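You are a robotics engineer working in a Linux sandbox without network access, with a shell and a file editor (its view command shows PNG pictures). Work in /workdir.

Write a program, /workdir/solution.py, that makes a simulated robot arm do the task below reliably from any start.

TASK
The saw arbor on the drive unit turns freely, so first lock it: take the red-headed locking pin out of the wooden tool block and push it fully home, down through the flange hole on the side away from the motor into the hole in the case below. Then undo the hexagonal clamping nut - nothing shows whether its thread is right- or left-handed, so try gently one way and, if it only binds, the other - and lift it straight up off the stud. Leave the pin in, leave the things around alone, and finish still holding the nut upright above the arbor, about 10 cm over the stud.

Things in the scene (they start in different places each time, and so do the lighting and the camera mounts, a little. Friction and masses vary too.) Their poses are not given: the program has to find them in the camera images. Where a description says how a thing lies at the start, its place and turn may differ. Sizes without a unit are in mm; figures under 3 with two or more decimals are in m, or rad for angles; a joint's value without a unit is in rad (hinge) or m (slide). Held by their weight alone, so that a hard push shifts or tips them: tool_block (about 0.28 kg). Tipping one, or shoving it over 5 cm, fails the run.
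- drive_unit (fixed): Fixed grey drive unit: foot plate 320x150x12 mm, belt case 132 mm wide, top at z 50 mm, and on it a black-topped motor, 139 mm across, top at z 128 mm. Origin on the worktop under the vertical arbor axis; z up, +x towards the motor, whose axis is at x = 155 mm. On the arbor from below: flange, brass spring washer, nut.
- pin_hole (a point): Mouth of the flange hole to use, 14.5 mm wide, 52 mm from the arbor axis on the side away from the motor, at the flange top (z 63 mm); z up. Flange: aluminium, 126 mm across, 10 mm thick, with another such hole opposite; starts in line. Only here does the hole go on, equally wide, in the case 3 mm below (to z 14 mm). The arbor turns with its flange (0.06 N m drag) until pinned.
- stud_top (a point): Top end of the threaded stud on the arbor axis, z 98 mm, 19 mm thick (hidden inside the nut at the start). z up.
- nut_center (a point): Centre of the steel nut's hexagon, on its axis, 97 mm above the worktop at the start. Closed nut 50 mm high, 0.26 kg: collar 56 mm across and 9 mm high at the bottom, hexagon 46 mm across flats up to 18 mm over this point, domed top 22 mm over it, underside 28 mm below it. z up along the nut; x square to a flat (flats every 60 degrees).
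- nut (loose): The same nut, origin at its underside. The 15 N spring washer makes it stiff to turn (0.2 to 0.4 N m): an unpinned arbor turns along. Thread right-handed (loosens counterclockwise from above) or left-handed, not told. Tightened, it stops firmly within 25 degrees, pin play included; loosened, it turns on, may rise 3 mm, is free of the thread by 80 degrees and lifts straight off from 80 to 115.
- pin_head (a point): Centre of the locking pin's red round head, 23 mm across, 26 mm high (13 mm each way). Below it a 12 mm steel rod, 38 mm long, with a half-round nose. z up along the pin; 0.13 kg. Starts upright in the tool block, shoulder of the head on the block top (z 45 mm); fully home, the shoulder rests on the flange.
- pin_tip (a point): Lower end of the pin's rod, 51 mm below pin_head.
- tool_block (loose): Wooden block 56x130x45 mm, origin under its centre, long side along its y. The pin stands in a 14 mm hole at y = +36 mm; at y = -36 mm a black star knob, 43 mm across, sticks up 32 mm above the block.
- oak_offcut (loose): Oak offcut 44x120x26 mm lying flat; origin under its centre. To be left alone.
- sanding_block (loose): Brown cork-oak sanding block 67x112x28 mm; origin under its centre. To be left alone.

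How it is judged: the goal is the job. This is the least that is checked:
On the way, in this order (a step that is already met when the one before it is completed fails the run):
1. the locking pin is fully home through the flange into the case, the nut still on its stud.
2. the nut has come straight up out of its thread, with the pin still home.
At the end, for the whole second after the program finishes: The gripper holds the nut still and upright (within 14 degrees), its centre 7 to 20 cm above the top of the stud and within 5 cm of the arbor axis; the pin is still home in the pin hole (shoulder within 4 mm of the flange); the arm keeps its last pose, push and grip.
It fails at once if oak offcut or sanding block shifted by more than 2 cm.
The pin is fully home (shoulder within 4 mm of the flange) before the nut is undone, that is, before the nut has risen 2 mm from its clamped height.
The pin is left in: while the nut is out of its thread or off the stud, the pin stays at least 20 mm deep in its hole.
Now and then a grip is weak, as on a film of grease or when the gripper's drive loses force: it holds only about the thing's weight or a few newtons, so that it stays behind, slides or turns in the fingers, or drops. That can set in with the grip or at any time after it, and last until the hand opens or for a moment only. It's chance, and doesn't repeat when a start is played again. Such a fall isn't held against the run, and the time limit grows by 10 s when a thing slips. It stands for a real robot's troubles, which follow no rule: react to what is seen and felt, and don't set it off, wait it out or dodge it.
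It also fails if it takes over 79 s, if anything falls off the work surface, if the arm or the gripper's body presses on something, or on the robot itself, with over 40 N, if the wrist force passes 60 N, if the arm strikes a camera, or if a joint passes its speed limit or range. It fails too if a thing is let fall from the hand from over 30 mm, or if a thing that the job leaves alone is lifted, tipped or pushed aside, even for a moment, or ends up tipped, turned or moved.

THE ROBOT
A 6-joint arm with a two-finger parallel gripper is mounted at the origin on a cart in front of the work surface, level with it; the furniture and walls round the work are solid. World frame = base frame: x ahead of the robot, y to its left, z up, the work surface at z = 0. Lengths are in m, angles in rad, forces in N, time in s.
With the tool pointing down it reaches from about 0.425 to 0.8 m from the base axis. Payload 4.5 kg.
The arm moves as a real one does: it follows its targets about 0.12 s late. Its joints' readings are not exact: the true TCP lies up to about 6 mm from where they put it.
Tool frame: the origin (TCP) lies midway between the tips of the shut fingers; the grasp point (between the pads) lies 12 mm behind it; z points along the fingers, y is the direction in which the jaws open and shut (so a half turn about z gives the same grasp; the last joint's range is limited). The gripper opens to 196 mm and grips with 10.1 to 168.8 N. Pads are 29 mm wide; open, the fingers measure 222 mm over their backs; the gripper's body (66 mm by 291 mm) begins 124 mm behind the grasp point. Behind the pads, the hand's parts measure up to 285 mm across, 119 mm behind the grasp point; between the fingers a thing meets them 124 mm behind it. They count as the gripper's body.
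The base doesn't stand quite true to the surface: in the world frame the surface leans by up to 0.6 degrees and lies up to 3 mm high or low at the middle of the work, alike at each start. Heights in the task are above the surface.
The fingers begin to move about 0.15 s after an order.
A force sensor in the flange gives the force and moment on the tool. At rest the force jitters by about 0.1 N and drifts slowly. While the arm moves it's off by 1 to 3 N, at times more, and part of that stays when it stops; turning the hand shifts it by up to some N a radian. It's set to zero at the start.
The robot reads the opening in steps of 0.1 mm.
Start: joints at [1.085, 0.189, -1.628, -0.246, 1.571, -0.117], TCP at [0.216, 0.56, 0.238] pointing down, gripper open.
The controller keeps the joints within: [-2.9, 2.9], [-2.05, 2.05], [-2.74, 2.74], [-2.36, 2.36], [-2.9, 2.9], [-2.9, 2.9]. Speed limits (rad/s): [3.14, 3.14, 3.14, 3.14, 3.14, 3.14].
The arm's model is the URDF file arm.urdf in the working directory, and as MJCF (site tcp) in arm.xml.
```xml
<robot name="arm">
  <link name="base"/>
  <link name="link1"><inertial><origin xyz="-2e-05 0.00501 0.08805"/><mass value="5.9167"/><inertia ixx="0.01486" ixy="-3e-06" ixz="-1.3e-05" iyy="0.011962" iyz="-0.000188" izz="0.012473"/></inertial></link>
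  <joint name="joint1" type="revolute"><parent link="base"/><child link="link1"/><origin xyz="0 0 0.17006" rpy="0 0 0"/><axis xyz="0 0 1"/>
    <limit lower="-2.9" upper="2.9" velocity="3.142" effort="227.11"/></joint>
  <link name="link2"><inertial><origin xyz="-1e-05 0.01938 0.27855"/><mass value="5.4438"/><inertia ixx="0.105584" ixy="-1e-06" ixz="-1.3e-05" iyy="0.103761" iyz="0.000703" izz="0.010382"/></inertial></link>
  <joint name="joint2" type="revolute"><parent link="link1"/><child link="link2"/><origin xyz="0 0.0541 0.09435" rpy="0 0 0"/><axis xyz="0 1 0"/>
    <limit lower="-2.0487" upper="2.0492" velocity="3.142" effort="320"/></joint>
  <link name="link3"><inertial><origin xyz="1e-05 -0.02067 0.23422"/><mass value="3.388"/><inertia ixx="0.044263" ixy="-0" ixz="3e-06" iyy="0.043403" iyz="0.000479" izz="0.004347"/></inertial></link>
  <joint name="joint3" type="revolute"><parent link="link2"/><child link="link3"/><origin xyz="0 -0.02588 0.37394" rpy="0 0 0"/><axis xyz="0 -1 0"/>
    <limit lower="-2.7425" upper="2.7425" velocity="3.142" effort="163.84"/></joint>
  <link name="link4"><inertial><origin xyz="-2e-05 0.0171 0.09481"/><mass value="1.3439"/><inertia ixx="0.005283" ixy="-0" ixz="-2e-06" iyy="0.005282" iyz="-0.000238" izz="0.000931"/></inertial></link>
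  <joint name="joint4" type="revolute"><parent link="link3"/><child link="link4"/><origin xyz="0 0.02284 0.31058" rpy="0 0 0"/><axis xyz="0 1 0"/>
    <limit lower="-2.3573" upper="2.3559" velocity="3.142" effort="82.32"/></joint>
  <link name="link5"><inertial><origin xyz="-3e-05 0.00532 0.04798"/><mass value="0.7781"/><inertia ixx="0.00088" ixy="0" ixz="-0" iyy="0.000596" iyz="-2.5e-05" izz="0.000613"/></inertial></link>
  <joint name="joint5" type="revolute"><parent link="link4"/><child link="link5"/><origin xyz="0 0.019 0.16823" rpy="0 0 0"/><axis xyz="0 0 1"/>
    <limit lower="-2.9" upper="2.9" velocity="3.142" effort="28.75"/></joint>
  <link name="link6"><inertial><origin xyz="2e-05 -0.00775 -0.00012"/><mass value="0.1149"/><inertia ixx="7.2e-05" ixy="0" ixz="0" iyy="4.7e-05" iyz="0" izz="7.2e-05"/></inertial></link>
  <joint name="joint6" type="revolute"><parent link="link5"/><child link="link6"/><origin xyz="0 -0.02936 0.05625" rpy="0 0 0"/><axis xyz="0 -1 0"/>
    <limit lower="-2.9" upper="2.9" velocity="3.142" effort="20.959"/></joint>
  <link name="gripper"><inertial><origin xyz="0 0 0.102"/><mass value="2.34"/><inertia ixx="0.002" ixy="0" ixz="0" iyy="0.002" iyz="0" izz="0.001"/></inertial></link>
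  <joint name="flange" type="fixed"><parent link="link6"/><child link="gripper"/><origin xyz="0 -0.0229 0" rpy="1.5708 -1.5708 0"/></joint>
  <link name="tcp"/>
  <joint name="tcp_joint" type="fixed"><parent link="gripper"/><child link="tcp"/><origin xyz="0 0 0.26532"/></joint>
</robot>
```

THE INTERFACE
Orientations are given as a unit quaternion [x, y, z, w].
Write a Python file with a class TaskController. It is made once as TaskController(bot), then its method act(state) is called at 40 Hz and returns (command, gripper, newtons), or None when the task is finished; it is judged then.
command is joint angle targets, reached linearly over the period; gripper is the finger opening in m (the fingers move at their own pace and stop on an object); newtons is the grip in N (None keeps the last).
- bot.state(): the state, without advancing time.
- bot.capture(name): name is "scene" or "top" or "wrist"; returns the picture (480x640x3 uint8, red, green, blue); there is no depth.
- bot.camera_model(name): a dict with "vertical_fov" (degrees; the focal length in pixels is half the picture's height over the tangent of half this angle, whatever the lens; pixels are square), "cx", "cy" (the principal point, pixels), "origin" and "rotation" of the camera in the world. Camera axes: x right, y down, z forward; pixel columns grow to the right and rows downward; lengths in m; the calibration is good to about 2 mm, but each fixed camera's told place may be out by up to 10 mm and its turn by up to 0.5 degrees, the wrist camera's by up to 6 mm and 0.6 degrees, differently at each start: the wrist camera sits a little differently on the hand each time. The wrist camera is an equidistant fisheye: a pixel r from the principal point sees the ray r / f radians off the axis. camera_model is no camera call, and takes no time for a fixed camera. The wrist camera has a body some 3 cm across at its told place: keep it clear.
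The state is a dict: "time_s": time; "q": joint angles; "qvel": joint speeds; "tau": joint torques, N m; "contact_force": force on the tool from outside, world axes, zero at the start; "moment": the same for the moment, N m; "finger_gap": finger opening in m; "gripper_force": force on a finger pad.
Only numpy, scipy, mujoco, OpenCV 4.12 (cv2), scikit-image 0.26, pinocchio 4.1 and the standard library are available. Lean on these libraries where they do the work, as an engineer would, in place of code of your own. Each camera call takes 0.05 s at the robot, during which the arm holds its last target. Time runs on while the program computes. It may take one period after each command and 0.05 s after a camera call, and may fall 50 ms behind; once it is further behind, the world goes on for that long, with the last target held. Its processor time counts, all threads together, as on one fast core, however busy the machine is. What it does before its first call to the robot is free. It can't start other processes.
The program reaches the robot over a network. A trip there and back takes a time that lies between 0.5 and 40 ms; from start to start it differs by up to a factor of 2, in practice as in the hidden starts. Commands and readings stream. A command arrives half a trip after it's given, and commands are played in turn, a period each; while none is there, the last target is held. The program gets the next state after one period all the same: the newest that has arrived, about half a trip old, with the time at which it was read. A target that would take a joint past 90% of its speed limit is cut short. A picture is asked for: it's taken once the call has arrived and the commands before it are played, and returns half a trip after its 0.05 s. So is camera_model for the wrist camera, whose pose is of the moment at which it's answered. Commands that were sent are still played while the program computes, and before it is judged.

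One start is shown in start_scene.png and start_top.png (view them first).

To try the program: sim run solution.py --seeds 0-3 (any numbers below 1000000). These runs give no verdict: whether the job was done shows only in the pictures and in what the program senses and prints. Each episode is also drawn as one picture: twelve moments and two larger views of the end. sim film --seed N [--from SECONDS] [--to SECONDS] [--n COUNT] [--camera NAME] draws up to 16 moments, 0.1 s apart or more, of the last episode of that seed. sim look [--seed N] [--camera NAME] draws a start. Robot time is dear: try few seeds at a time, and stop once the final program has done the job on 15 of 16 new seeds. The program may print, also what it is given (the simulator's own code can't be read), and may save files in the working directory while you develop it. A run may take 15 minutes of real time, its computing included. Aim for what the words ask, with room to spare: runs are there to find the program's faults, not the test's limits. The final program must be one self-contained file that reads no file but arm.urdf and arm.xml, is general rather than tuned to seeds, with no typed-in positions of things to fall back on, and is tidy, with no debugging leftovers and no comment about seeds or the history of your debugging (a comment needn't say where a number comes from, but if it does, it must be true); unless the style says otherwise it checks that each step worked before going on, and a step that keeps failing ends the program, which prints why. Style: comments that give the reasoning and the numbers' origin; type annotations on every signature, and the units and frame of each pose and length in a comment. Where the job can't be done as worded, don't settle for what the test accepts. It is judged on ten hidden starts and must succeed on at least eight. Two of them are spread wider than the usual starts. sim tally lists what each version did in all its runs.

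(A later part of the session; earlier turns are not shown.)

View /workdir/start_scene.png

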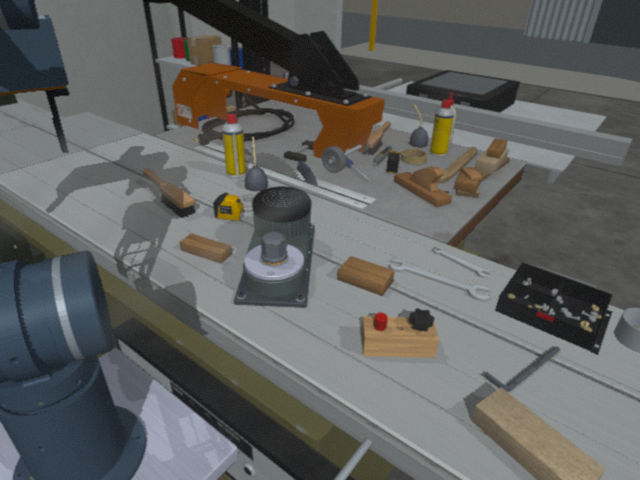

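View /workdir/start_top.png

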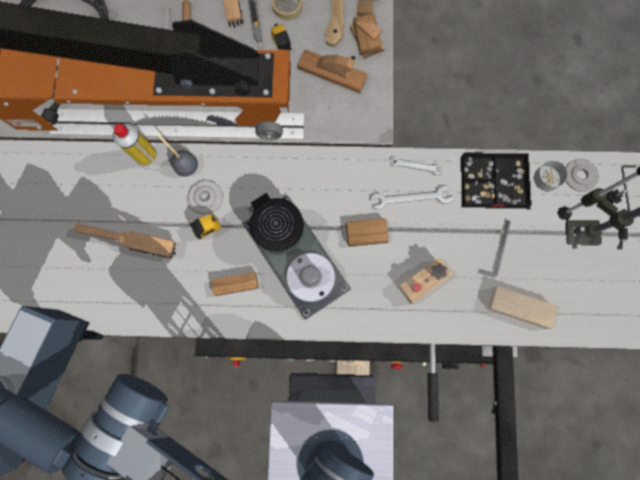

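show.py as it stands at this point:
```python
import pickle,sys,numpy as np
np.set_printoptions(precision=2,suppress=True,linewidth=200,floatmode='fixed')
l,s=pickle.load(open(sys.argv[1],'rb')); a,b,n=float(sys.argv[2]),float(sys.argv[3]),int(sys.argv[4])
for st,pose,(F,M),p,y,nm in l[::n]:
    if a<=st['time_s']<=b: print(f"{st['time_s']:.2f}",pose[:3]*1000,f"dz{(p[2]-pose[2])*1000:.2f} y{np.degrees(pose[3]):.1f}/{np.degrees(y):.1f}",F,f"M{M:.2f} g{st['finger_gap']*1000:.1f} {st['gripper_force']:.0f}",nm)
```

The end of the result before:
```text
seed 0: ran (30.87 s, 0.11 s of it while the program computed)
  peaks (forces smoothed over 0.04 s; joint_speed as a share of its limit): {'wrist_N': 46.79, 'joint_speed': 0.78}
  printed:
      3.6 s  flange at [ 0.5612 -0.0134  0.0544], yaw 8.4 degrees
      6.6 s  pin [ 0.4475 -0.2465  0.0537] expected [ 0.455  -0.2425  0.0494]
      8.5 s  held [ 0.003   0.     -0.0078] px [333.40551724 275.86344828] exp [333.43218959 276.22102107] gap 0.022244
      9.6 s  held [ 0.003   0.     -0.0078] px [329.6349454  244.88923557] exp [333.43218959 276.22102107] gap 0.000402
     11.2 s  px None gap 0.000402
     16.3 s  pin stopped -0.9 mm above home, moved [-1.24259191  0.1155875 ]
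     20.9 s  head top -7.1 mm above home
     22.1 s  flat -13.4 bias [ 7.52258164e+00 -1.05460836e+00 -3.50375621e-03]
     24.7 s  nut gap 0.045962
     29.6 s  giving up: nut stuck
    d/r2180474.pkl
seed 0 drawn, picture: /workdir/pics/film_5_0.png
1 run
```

View /workdir/pics/film_5_0.png

```bash
cd /workdir; python3 show.py d/r2180474.pkl 7.5 10 2;  python3 show.py d/r2180474.pkl 12 31 6; cat > shots.py <<'E'
import pickle,sys,numpy as np,cv2
l,s=pickle.load(open(sys.argv[1],'rb')); im=[]
for x in s:
    if x[0]=='wrist':
        i=x[1][90:330,165:485,::-1].copy(); cv2.putText(i,f"{x[2]['time_s']:.1f}",(5,20),0,.6,(255,0,0),2); im.append(i)
while len(im)%4: im.append(im[0]*0)
cv2.imwrite('m.png',np.vstack([np.hstack(im[i:i+4]) for i in range(0,len(im),4)]))
E
python3 shots.py d/r2180474.pkl
```

View /workdir/m.png

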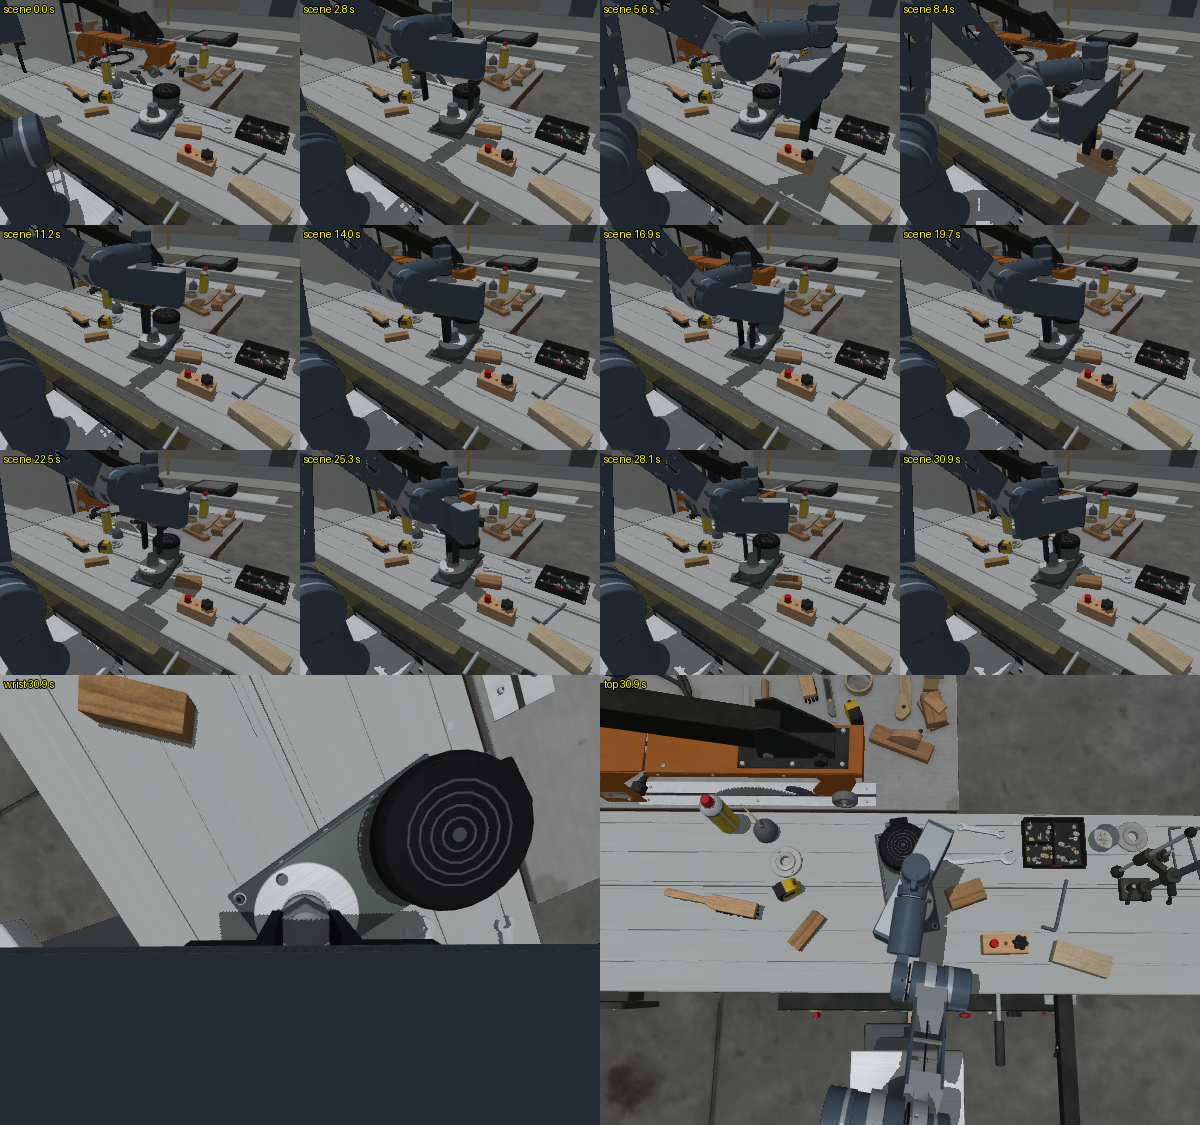

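```text
7.52 [ 447.55 -249.42   46.19] dz9.04 y90.0/90.0 [-0.33  0.40 -1.00] M0.06 g60.0 0 take_pin/move/follow
7.57 [ 447.52 -249.45   45.76] dz5.35 y90.0/90.0 [ 0.05  0.56 -1.51] M0.07 g60.0 0 take_pin/move/follow
7.62 [ 447.52 -249.45   45.74] dz2.72 y90.0/90.0 [-0.13  0.28 -1.52] M0.08 g60.0 0 take_pin/settle
7.67 [ 447.52 -249.45   45.74] dz1.33 y90.0/90.0 [-0.22  0.27 -1.28] M0.08 g60.0 0 take_pin/settle
7.72 [ 447.52 -249.45   45.74] dz0.75 y90.0/90.0 [ 0.06  0.50 -0.77] M0.07 g60.0 0 take_pin/settle
7.77 [ 447.52 -249.45   45.74] dz0.57 y90.0/90.0 [ 0.10  0.41 -0.21] M0.07 g60.0 0 take_pin/settle
7.82 [ 447.52 -249.45   45.74] dz0.51 y90.0/90.0 [ 0.15  0.51 -0.17] M0.07 g60.0 0 take_pin/tare/wait
7.87 [ 447.52 -249.45   45.74] dz0.46 y90.0/90.0 [0.14 0.44 0.01] M0.06 g60.0 0 take_pin/tare/wait
7.92 [ 447.52 -249.45   45.74] dz0.39 y90.0/90.0 [0.11 0.52 0.04] M0.06 g60.0 0 take_pin/tare/wait
7.97 [ 447.52 -249.45   45.74] dz0.33 y90.0/90.0 [ 0.00  0.62 -0.00] M0.07 g60.0 0 take_pin/tare/wait
8.02 [ 447.52 -249.45   45.74] dz0.27 y90.0/90.0 [ 0.00  0.14 -0.02] M0.07 g60.0 0 take_pin/tare/wait
8.07 [ 447.52 -249.45   45.74] dz0.21 y90.0/90.0 [-0.08 -0.02  0.05] M-0.00 g60.0 0 take_pin/fingers
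8.12 [ 447.52 -249.45   45.74] dz0.16 y90.0/90.0 [-0.04  0.13  0.07] M0.00 g60.0 0 take_pin/fingers
8.17 [ 447.52 -249.45   45.74] dz0.12 y90.0/90.0 [-0.05  0.02  0.13] M0.00 g60.0 0 take_pin/fingers
8.22 [ 447.52 -249.45   45.74] dz0.09 y90.0/90.0 [ 0.01 -0.01  0.21] M0.00 g60.0 0 take_pin/fingers
8.27 [ 447.52 -249.45   45.74] dz0.07 y90.0/90.0 [0.02 0.06 0.15] M0.01 g55.2 0 take_pin/fingers
8.32 [ 447.52 -249.45   45.74] dz0.05 y90.0/90.0 [ 0.18  0.21 -0.09] M0.00 g46.2 0 take_pin/fingers
8.37 [ 447.52 -249.45   45.74] dz0.03 y90.0/90.0 [0.12 0.06 0.06] M0.00 g35.9 0 take_pin/fingers
8.42 [ 447.52 -249.45   45.74] dz0.03 y90.0/90.0 [ 0.13 -0.16 -0.07] M0.01 g25.1 0 take_pin/fingers
8.47 [ 447.52 -249.45   45.74] dz0.05 y90.0/90.0 [-0.67  0.43  0.86] M0.01 g22.2 40 take_pin/fingers
8.52 [ 447.52 -249.45   45.74] dz0.05 y90.0/90.0 [-0.51  0.30  1.14] M0.00 g22.2 40 take_pin/fingers
8.62 [ 447.52 -249.45   45.83] dz-0.03 y90.0/90.0 [-0.47  0.14  1.27] M0.00 g22.2 40 take_pin/move_z/move/follow
8.67 [ 447.52 -249.45   46.38] dz-0.59 y90.0/90.0 [-0.23 -0.09  1.10] M0.00 g22.6 12 take_pin/move_z/move/follow
8.72 [ 447.52 -249.45   47.74] dz-1.95 y90.0/90.0 [ 0.11 -0.10  0.65] M0.00 g22.8 4 take_pin/move_z/move/follow
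8.77 [ 447.52 -249.45   50.11] dz-4.34 y90.0/90.0 [ 0.55 -0.35  0.35] M0.00 g22.9 3 take_pin/move_z/move/follow
8.82 [ 447.52 -249.45   53.58] dz-7.52 y90.0/90.0 [ 0.60 -0.23 -1.26] M0.01 g22.9 3 take_pin/move_z/move/follow
8.87 [ 447.52 -249.45   58.12] dz-10.57 y90.0/90.0 [ 0.19  0.06 -2.31] M0.01 g22.8 3 take_pin/move_z/move/follow
8.92 [ 447.52 -249.45   63.65] dz-13.30 y90.0/90.0 [ 0.03 -0.38 -2.01] M0.01 g22.8 3 take_pin/move_z/move/follow
8.97 [ 447.52 -249.45   69.99] dz-15.74 y90.0/90.0 [-0.58 -0.94 -1.64] M0.02 g22.8 3 take_pin/move_z/move/follow
9.02 [ 447.52 -249.45   76.93] dz-17.85 y90.0/90.0 [-0.71 -1.06 -1.08] M0.01 g22.6 3 take_pin/move_z/move/follow
9.07 [ 447.52 -249.45   84.21] dz-19.51 y90.0/90.0 [-1.02 -0.71 -1.30] M0.02 g21.6 0 take_pin/move_z/move/follow
9.12 [ 447.52 -249.45   91.57] dz-20.46 y90.0/90.0 [-1.09 -0.89 -1.00] M0.02 g8.0 0 take_pin/move_z/move/follow
9.17 [ 447.52 -249.45   98.71] dz-20.67 y90.0/90.0 [-0.06 -0.62 -0.83] M0.01 g2.8 0 take_pin/move_z/move/follow
9.22 [ 447.52 -249.45  105.38] dz-20.17 y90.0/90.0 [-0.18 -1.25 -1.24] M0.01 g0.9 0 take_pin/move_z/move/follow
9.27 [ 447.52 -249.45  111.34] dz-18.94 y90.0/90.0 [-0.05 -0.71 -1.03] M0.01 g0.4 0 take_pin/move_z/move/follow
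9.32 [ 447.52 -249.45  116.39] dz-17.06 y90.0/90.0 [ 0.41 -0.47 -0.81] M-0.00 g0.4 0 take_pin/move_z/move/follow
9.37 [ 447.52 -249.45  120.40] dz-14.65 y90.0/90.0 [ 0.19 -0.24 -0.50] M0.01 g0.4 0 take_pin/move_z/move/follow
9.42 [ 447.52 -249.45  123.31] dz-11.86 y90.0/90.0 [-0.47 -0.46  0.26] M0.00 g0.4 0 take_pin/move_z/move/follow
9.47 [ 447.52 -249.45  125.16] dz-8.91 y90.0/90.0 [-0.29 -0.53  0.82] M0.01 g0.4 0 take_pin/move_z/move/follow
9.52 [ 447.52 -249.45  126.09] dz-6.06 y90.0/90.0 [-0.43 -0.60  0.20] M0.01 g0.4 0 take_pin/move_z/move/follow
9.57 [ 447.52 -249.45  126.36] dz-3.61 y90.0/90.0 [-0.13 -0.43 -0.12] M0.01 g0.4 0 take_pin/move_z/move/follow
9.62 [ 447.51 -249.44  126.37] dz-1.90 y90.0/90.0 [ 0.25 -0.55  0.45] M0.01 g0.4 0 insert_pin/swing/follow
9.72 [ 447.36 -249.11  126.37] dz-0.62 y89.9/90.0 [-0.04 -0.51 -0.25] M0.00 g0.4 0 insert_pin/swing/follow
9.77 [ 446.81 -247.94  126.37] dz-0.49 y89.6/90.0 [-0.60 -0.63 -0.60] M0.01 g0.4 0 insert_pin/swing/follow
9.82 [ 445.70 -245.52  126.37] dz-0.25 y88.9/90.0 [-0.26 -0.52 -1.11] M0.02 g0.4 0 insert_pin/swing/follow
9.87 [ 443.95 -241.52  126.37] dz0.17 y87.8/89.7 [ 0.19 -1.43 -0.68] M0.02 g0.4 0 insert_pin/swing/follow
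9.92 [ 441.56 -235.76  126.37] dz0.19 y86.3/89.2 [ 0.00 -1.89 -0.54] M0.03 g0.4 0 insert_pin/swing/follow
9.97 [ 438.67 -228.09  126.37] dz0.02 y84.2/88.3 [-0.23 -1.57 -1.18] M0.02 g0.4 0 insert_pin/swing/follow
12.12 [506.76 -21.39 102.40] dz1.25 y8.4/8.4 [ 0.33 -0.04  0.15] M-0.01 g0.4 0 insert_pin/press
12.27 [506.76 -21.39 100.61] dz1.67 y8.4/8.4 [-0.26  0.10 -0.05] M-0.00 g0.4 0 insert_pin/press
12.42 [506.76 -21.39  98.83] dz1.63 y8.4/8.4 [-0.36  0.42 -0.10] M0.00 g0.4 0 insert_pin/press
12.57 [506.76 -21.39  97.11] dz1.58 y8.4/8.4 [-0.02  0.53 -0.14] M0.01 g0.4 0 insert_pin/press
12.72 [506.76 -21.39  95.36] dz1.60 y8.4/8.4 [-0.44  0.04 -0.13] M-0.00 g0.4 0 insert_pin/press
12.87 [506.76 -21.39  93.60] dz1.62 y8.4/8.4 [-0.18  0.12  0.06] M-0.00 g0.4 0 insert_pin/press
13.02 [506.76 -21.39  91.86] dz1.60 y8.4/8.4 [ 0.19 -0.29  0.39] M-0.00 g0.4 0 insert_pin/press
13.17 [506.76 -21.39  90.12] dz1.59 y8.4/8.4 [-0.03  0.13  0.32] M-0.01 g0.4 0 insert_pin/press
13.32 [506.76 -21.39  88.37] dz1.62 y8.4/8.4 [-0.24 -0.09 -0.06] M0.01 g0.4 0 insert_pin/press
13.47 [506.76 -21.39  86.63] dz1.60 y8.4/8.4 [-0.64  0.45  0.12] M0.01 g0.4 0 insert_pin/press
13.62 [506.76 -21.39  84.91] dz1.58 y8.4/8.4 [-0.50  0.27 -0.13] M-0.00 g0.4 0 insert_pin/press
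13.77 [506.76 -21.39  83.14] dz1.62 y8.4/8.4 [-0.31  0.10  0.19] M0.00 g0.4 0 insert_pin/press
13.92 [506.76 -21.39  81.39] dz1.61 y8.4/8.4 [-0.45  0.13  0.06] M0.00 g0.4 0 insert_pin/press
14.07 [506.76 -21.39  79.71] dz1.54 y8.4/8.4 [-0.42  0.50  0.29] M0.00 g0.4 0 insert_pin/press
14.22 [506.76 -21.39  77.98] dz1.59 y8.4/8.4 [-0.34  0.20  0.28] M-0.01 g0.4 0 insert_pin/press
14.37 [506.76 -21.39  76.27] dz1.57 y8.4/8.4 [-0.57  0.20  0.25] M-0.00 g0.4 0 insert_pin/press
14.52 [506.76 -21.39  74.51] dz1.61 y8.4/8.4 [-0.20  0.11  0.23] M0.00 g0.4 0 insert_pin/press
14.67 [506.76 -21.39  72.75] dz1.62 y8.4/8.4 [-0.25 -0.26 -0.02] M-0.00 g0.4 0 insert_pin/press
14.82 [506.76 -21.39  70.97] dz1.64 y8.4/8.4 [-0.19  0.11  0.11] M-0.00 g0.4 0 insert_pin/press
14.97 [506.76 -21.39  69.19] dz1.64 y8.4/8.4 [-0.25 -0.30 -0.01] M0.00 g0.4 0 insert_pin/press
15.12 [506.76 -21.39  67.43] dz1.61 y8.4/8.4 [-0.43  0.23  0.19] M0.00 g0.4 0 insert_pin/press
15.27 [506.76 -21.39  65.69] dz1.60 y8.4/8.4 [-0.04  0.08  0.05] M0.01 g0.4 0 insert_pin/press
15.42 [506.76 -21.39  63.92] dz1.63 y8.4/8.4 [-0.48 -0.21  0.03] M-0.00 g0.4 0 insert_pin/press
15.57 [506.76 -21.39  62.18] dz1.61 y8.4/8.4 [-0.41 -0.26  0.04] M0.00 g0.4 0 insert_pin/press
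15.72 [506.76 -21.39  60.41] dz1.63 y8.4/8.4 [ 0.21  0.05 -0.16] M-0.00 g0.4 0 insert_pin/press
15.87 [506.76 -21.39  58.65] dz1.63 y8.4/8.4 [-0.13  0.37 -0.08] M0.00 g0.4 0 insert_pin/press
16.02 [506.72 -21.39  57.21] dz1.50 y8.4/8.4 [-5.69  0.73  7.96] M0.04 g0.4 11 insert_pin/press
16.17 [506.01 -21.32  57.93] dz0.69 y8.4/8.4 [-27.56   2.86  38.60] M0.34 g0.4 19 insert_pin/press
16.32 [505.51 -21.28  59.19] dz-0.41 y8.4/8.4 [-10.18   1.01  18.56] M0.18 g0.4 6 insert_pin/fingers
16.47 [505.51 -21.28  59.19] dz-0.29 y8.4/8.4 [ 0.66 -1.57  1.55] M0.00 g5.2 1 insert_pin/fingers
16.62 [505.51 -21.28  59.19] dz-0.22 y8.4/8.4 [ 1.19 -1.01  1.44] M-0.03 g34.0 1 insert_pin/fingers
16.77 [505.51 -21.28  59.19] dz-0.23 y8.4/8.4 [ 0.58 -0.89  1.06] M-0.01 g39.8 1 insert_pin/fingers
16.92 [505.76 -21.26  61.11] dz-2.16 y8.4/8.4 [ 0.45 -0.65  0.42] M-0.01 g39.9 0 seat_pin/move/follow
17.07 [508.41 -21.06  81.84] dz-19.32 y8.4/8.4 [-0.74 -0.28 -2.68] M0.00 g40.1 0 seat_pin/move/follow
17.22 [509.76 -20.95  92.37] dz-10.67 y8.4/8.4 [-0.02 -0.08  0.01] M0.01 g40.1 0 seat_pin/move/follow
17.37 [509.76 -20.95  92.37] dz-1.20 y8.4/8.3 [-0.04 -0.10  0.22] M-0.01 g40.1 0 seat_pin/fingers
17.52 [509.76 -20.95  92.37] dz-0.67 y8.4/8.4 [-0.25 -0.40 -0.95] M-0.00 g21.2 0 seat_pin/fingers
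17.67 [509.76 -20.95  92.37] dz-0.41 y8.4/8.4 [-0.31 -0.33 -1.07] M-0.00 g1.3 0 seat_pin/fingers
17.82 [509.76 -20.95  92.37] dz-0.20 y8.4/8.4 [-0.70 -0.26 -1.06] M-0.00 g0.4 0 seat_pin/tare/wait
17.97 [509.76 -20.95  92.37] dz-0.09 y8.4/8.4 [-0.55 -0.17 -1.00] M-0.00 g0.4 0 seat_pin/tare/wait
18.12 [509.76 -20.95  91.78] dz0.55 y8.4/8.4 [0.04 0.04 0.18] M0.01 g0.4 0 seat_pin/press
18.27 [509.76 -20.95  90.59] dz2.00 y8.4/8.4 [-0.18 -0.27 -0.21] M0.00 g0.4 0 seat_pin/press
18.42 [509.76 -20.95  89.46] dz1.96 y8.4/8.4 [ 0.14 -0.22  0.66] M0.00 g0.4 0 seat_pin/press
18.57 [509.76 -20.95  88.36] dz1.41 y8.4/8.4 [0.23 0.05 1.00] M-0.00 g0.4 0 seat_pin/press
18.72 [509.76 -20.95  87.31] dz1.13 y8.4/8.4 [0.14 0.09 0.73] M0.01 g0.4 0 seat_pin/press
18.87 [509.76 -20.95  86.23] dz1.05 y8.4/8.4 [0.17 0.46 0.67] M0.00 g0.4 0 seat_pin/press
19.02 [509.76 -20.95  85.15] dz1.01 y8.4/8.4 [ 0.32 -0.18  0.71] M-0.01 g0.4 0 seat_pin/press
19.17 [509.76 -20.95  84.08] dz1.00 y8.4/8.4 [0.49 0.02 1.02] M0.00 g0.4 0 seat_pin/press
19.32 [509.76 -20.95  83.01] dz0.98 y8.4/8.4 [0.21 0.04 0.68] M-0.00 g0.4 0 seat_pin/press
19.47 [509.76 -20.95  81.92] dz1.00 y8.4/8.4 [0.14 0.11 0.91] M0.01 g0.4 0 seat_pin/press
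19.62 [509.76 -20.95  80.88] dz0.95 y8.4/8.4 [0.59 0.26 1.08] M-0.00 g0.4 0 seat_pin/press
19.77 [509.76 -20.95  79.86] dz0.94 y8.4/8.4 [0.31 0.18 1.33] M0.00 g0.4 0 seat_pin/press
19.92 [509.76 -20.95  78.83] dz0.94 y8.4/8.4 [ 0.32 -0.07  1.15] M0.00 g0.4 0 seat_pin/press
20.07 [509.76 -20.95  77.80] dz0.95 y8.4/8.4 [0.42 0.28 1.04] M-0.00 g0.4 0 seat_pin/press
20.22 [509.76 -20.95  76.79] dz0.93 y8.4/8.4 [0.35 0.22 1.35] M0.00 g0.4 0 seat_pin/press
20.37 [509.76 -20.95  75.77] dz0.93 y8.4/8.4 [ 0.48 -0.09  1.31] M-0.01 g0.4 0 seat_pin/press
20.52 [509.76 -20.95  74.75] dz0.95 y8.4/8.4 [ 0.24 -0.10  0.95] M-0.01 g0.4 0 seat_pin/press
20.67 [509.76 -20.95  73.69] dz0.97 y8.4/8.4 [0.80 0.00 0.81] M-0.01 g0.4 0 seat_pin/press
20.82 [509.76 -20.95  72.63] dz0.98 y8.4/8.4 [0.42 0.07 1.01] M-0.00 g0.4 0 seat_pin/press
20.97 [509.76 -20.95  78.40] dz-5.69 y8.4/8.4 [-0.05  0.03  0.50] M0.01 g0.4 0 seat_pin/move_z/move/follow
21.12 [509.76 -20.95 107.33] dz-27.17 y8.4/8.4 [ 0.80  0.15 -2.75] M-0.00 g0.4 0 seat_pin/move_z/move/follow
21.27 [509.76 -20.95 129.80] dz-22.05 y8.4/8.4 [ 1.68 -0.17  0.95] M0.01 g0.4 0 seat_pin/move_z/move/follow
21.42 [511.33 -20.72 131.37] dz-3.78 y8.4/8.4 [0.24 0.49 2.96] M0.00 g0.4 0 remove_nut/move/follow
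21.57 [532.95 -17.54 131.37] dz-0.45 y8.4/8.4 [-2.49  0.21  0.55] M0.01 g5.2 0 remove_nut/move/follow
21.72 [557.79 -13.89 131.37] dz0.27 y8.4/8.4 [-0.98  0.40  0.82] M0.01 g35.4 0 remove_nut/move/follow
21.87 [561.20 -13.38 131.37] dz0.14 y8.4/8.4 [3.05 0.65 1.33] M0.00 g68.5 0 remove_nut/settle
22.02 [561.20 -13.38 131.37] dz-0.12 y8.4/8.4 [0.30 0.18 0.71] M0.01 g88.7 0 remove_nut/settle
22.22 [561.20 -13.38 131.37] dz0.04 y7.1/8.3 [-0.14  0.15  0.66] M0.01 g90.0 0 remove_nut/move/follow
22.37 [561.20 -13.38 131.37] dz0.04 y-1.4/6.0 [0.08 1.00 0.71] M0.02 g76.2 0 remove_nut/move/follow
22.52 [561.20 -13.38 131.37] dz0.03 y-15.8/-3.0 [-0.69  0.88  0.63] M0.01 g65.5 0 remove_nut/move/follow
22.67 [561.20 -13.38 131.37] dz0.03 y-29.0/-16.9 [-1.00 -0.05  1.03] M-0.03 g65.0 0 remove_nut/move/follow
22.82 [561.20 -13.38 131.37] dz0.03 y-34.7/-28.9 [0.31 0.42 0.56] M-0.06 g65.0 0 remove_nut/move/follow
22.97 [561.20 -13.38 130.56] dz0.84 y-35.0/-34.1 [-0.22  0.07  0.83] M-0.07 g65.0 0 remove_nut/move_z/move/follow
23.12 [561.20 -13.38 117.76] dz11.97 y-35.0/-34.9 [-0.06 -0.21  2.20] M-0.06 g65.0 0 remove_nut/move_z/move/follow
23.27 [561.20 -13.38  96.80] dz19.11 y-35.0/-35.0 [ 0.09 -0.06  2.29] M-0.04 g65.0 0 remove_nut/move_z/move/follow
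23.42 [561.20 -13.38  86.63] dz9.64 y-35.0/-35.0 [0.72 0.54 0.33] M-0.05 g65.0 0 remove_nut/move_z/move/follow
23.57 [561.20 -13.38  86.37] dz0.85 y-35.0/-35.0 [ 0.72  0.49 -0.29] M-0.06 g65.0 0 remove_nut/settle
23.72 [561.20 -13.38  86.37] dz0.36 y-35.0/-35.0 [ 0.18 -0.28  0.89] M-0.05 g65.0 0 remove_nut/tare/wait
23.87 [561.20 -13.38  86.37] dz0.28 y-35.0/-35.0 [ 0.39 -0.21  0.99] M-0.05 g65.0 0 remove_nut/tare/wait
24.02 [561.20 -13.38  86.37] dz0.15 y-35.0/-35.0 [-0.16  0.13 -0.16] M-0.00 g65.0 0 remove_nut/fingers
24.17 [561.20 -13.38  86.37] dz0.07 y-35.0/-35.0 [-0.02  0.05 -0.06] M-0.00 g60.2 0 remove_nut/fingers
24.32 [561.20 -13.38  86.37] dz0.01 y-35.0/-35.0 [-0.61 -0.67  0.25] M0.04 g46.4 12 remove_nut/fingers
24.47 [561.22 -13.38  86.37] dz0.06 y-35.0/-35.0 [ 1.78  0.40 -1.16] M0.01 g46.0 60 remove_nut/fingers
24.62 [561.26 -13.37  86.37] dz0.04 y-35.0/-35.0 [ 1.57  0.41 -0.14] M-0.00 g46.0 60 remove_nut/fingers
24.77 [561.27 -13.37  86.37] dz0.02 y-33.9/-35.0 [1.18 0.03 0.22] M0.01 g46.0 60 remove_nut
24.92 [561.28 -13.37  86.39] dz-0.00 y-31.8/-33.7 [0.92 0.07 0.25] M-0.06 g46.0 60 remove_nut
25.07 [561.28 -13.37  86.40] dz-0.02 y-29.6/-31.6 [ 0.81 -0.18  0.45] M-0.06 g46.0 60 remove_nut
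25.22 [561.28 -13.37  86.42] dz-0.04 y-27.5/-29.5 [ 0.55 -0.37  0.61] M-0.06 g46.0 60 remove_nut
25.37 [561.28 -13.37  86.46] dz-0.08 y-25.3/-27.3 [-0.21 -0.29  0.83] M-0.06 g46.0 60 remove_nut
25.52 [561.28 -13.37  86.50] dz-0.14 y-23.2/-25.2 [ 1.11 -0.23  1.04] M-0.06 g46.0 60 remove_nut
25.67 [561.28 -13.37  86.54] dz-0.17 y-21.0/-23.0 [ 0.86 -0.39  0.92] M-0.06 g46.0 60 remove_nut
25.82 [561.28 -13.37  86.60] dz-0.22 y-18.9/-20.9 [ 0.80 -0.27  1.09] M-0.05 g46.0 60 remove_nut
25.97 [561.29 -13.37  86.64] dz-0.26 y-16.7/-18.7 [ 1.08 -0.24  0.83] M-0.05 g46.0 60 remove_nut
26.12 [561.29 -13.38  86.69] dz-0.31 y-14.6/-16.6 [ 1.12 -0.60  1.15] M-0.05 g46.0 60 remove_nut
26.27 [561.30 -13.38  86.71] dz-0.33 y-12.4/-14.4 [ 0.70 -0.16  0.45] M-0.04 g46.0 60 remove_nut
26.42 [561.30 -13.38  86.73] dz-0.35 y-10.3/-12.3 [ 1.27 -0.73  0.80] M-0.05 g46.0 60 remove_nut
26.57 [561.32 -13.38  86.76] dz-0.37 y-8.1/-10.1 [1.12 0.09 0.42] M-0.03 g46.0 60 remove_nut
26.72 [561.34 -13.39  86.72] dz-0.28 y-6.0/-8.0 [ 2.08  0.03 -1.66] M-0.03 g46.0 60 remove_nut
26.87 [561.38 -13.39  86.63] dz-0.18 y-3.8/-5.8 [ 1.27 -0.47 -1.93] M-0.04 g46.0 60 remove_nut
27.02 [561.40 -13.40  86.54] dz-0.09 y-0.3/-3.6 [ 1.55 -0.46 -1.73] M-0.04 g46.0 60 remove_nut
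27.17 [561.45 -13.41  86.45] dz-0.01 y4.0/0.1 [ 1.79 -0.44 -2.16] M-0.03 g46.0 60 remove_nut
27.32 [561.47 -13.41  86.37] dz0.08 y8.3/4.4 [ 1.73 -0.17 -2.21] M-0.02 g46.0 60 remove_nut
27.47 [561.48 -13.41  86.29] dz0.16 y12.6/8.7 [ 0.85 -0.26 -1.27] M-0.01 g46.0 60 remove_nut
27.62 [561.49 -13.41  86.23] dz0.22 y16.9/12.9 [ 0.84 -0.08 -1.38] M-0.01 g46.0 60 remove_nut
27.77 [561.49 -13.41  86.15] dz0.29 y21.2/17.2 [ 0.73 -0.46 -1.71] M-0.01 g46.0 60 remove_nut
27.92 [561.49 -13.41  86.07] dz0.38 y25.5/21.5 [ 0.28 -1.18 -2.00] M0.00 g46.0 60 remove_nut
28.07 [561.49 -13.42  85.97] dz0.49 y29.8/25.8 [ 0.03 -0.73 -2.06] M0.00 g46.0 60 remove_nut
28.22 [561.48 -13.42  85.84] dz0.62 y34.1/30.1 [-1.00 -0.39 -2.86] M0.00 g46.0 60 remove_nut
28.37 [561.45 -13.43  85.70] dz0.78 y38.4/34.4 [-1.75 -0.13 -2.98] M0.01 g46.0 60 remove_nut
28.52 [561.40 -13.44  85.59] dz0.85 y42.7/38.7 [-2.41 -0.91 -2.17] M0.01 g46.0 60 remove_nut
28.67 [561.33 -13.46  85.51] dz0.91 y47.0/43.0 [-2.38 -0.18 -1.29] M0.02 g46.0 60 remove_nut
28.82 [561.26 -13.46  85.47] dz0.93 y51.3/47.3 [-2.78 -0.74 -0.85] M0.03 g46.0 60 remove_nut
28.97 [561.19 -13.48  85.45] dz0.94 y55.6/51.6 [-2.01 -0.14  0.03] M0.03 g46.0 60 remove_nut
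29.12 [561.15 -13.48  85.46] dz0.92 y59.9/55.9 [-1.66 -0.60  0.14] M0.03 g46.0 60 remove_nut
29.27 [561.11 -13.51  85.83] dz0.55 y63.5/60.2 [-1.88 -1.06 -0.30] M0.04 g46.0 60 remove_nut
29.42 [561.07 -13.52  88.08] dz-1.64 y63.5/63.0 [ 0.39 -0.76 -1.44] M0.06 g46.0 60 remove_nut
29.57 [561.32 -13.53  89.96] dz-3.18 y63.5/63.4 [  7.84   0.67 -15.63] M0.04 g46.0 60
```

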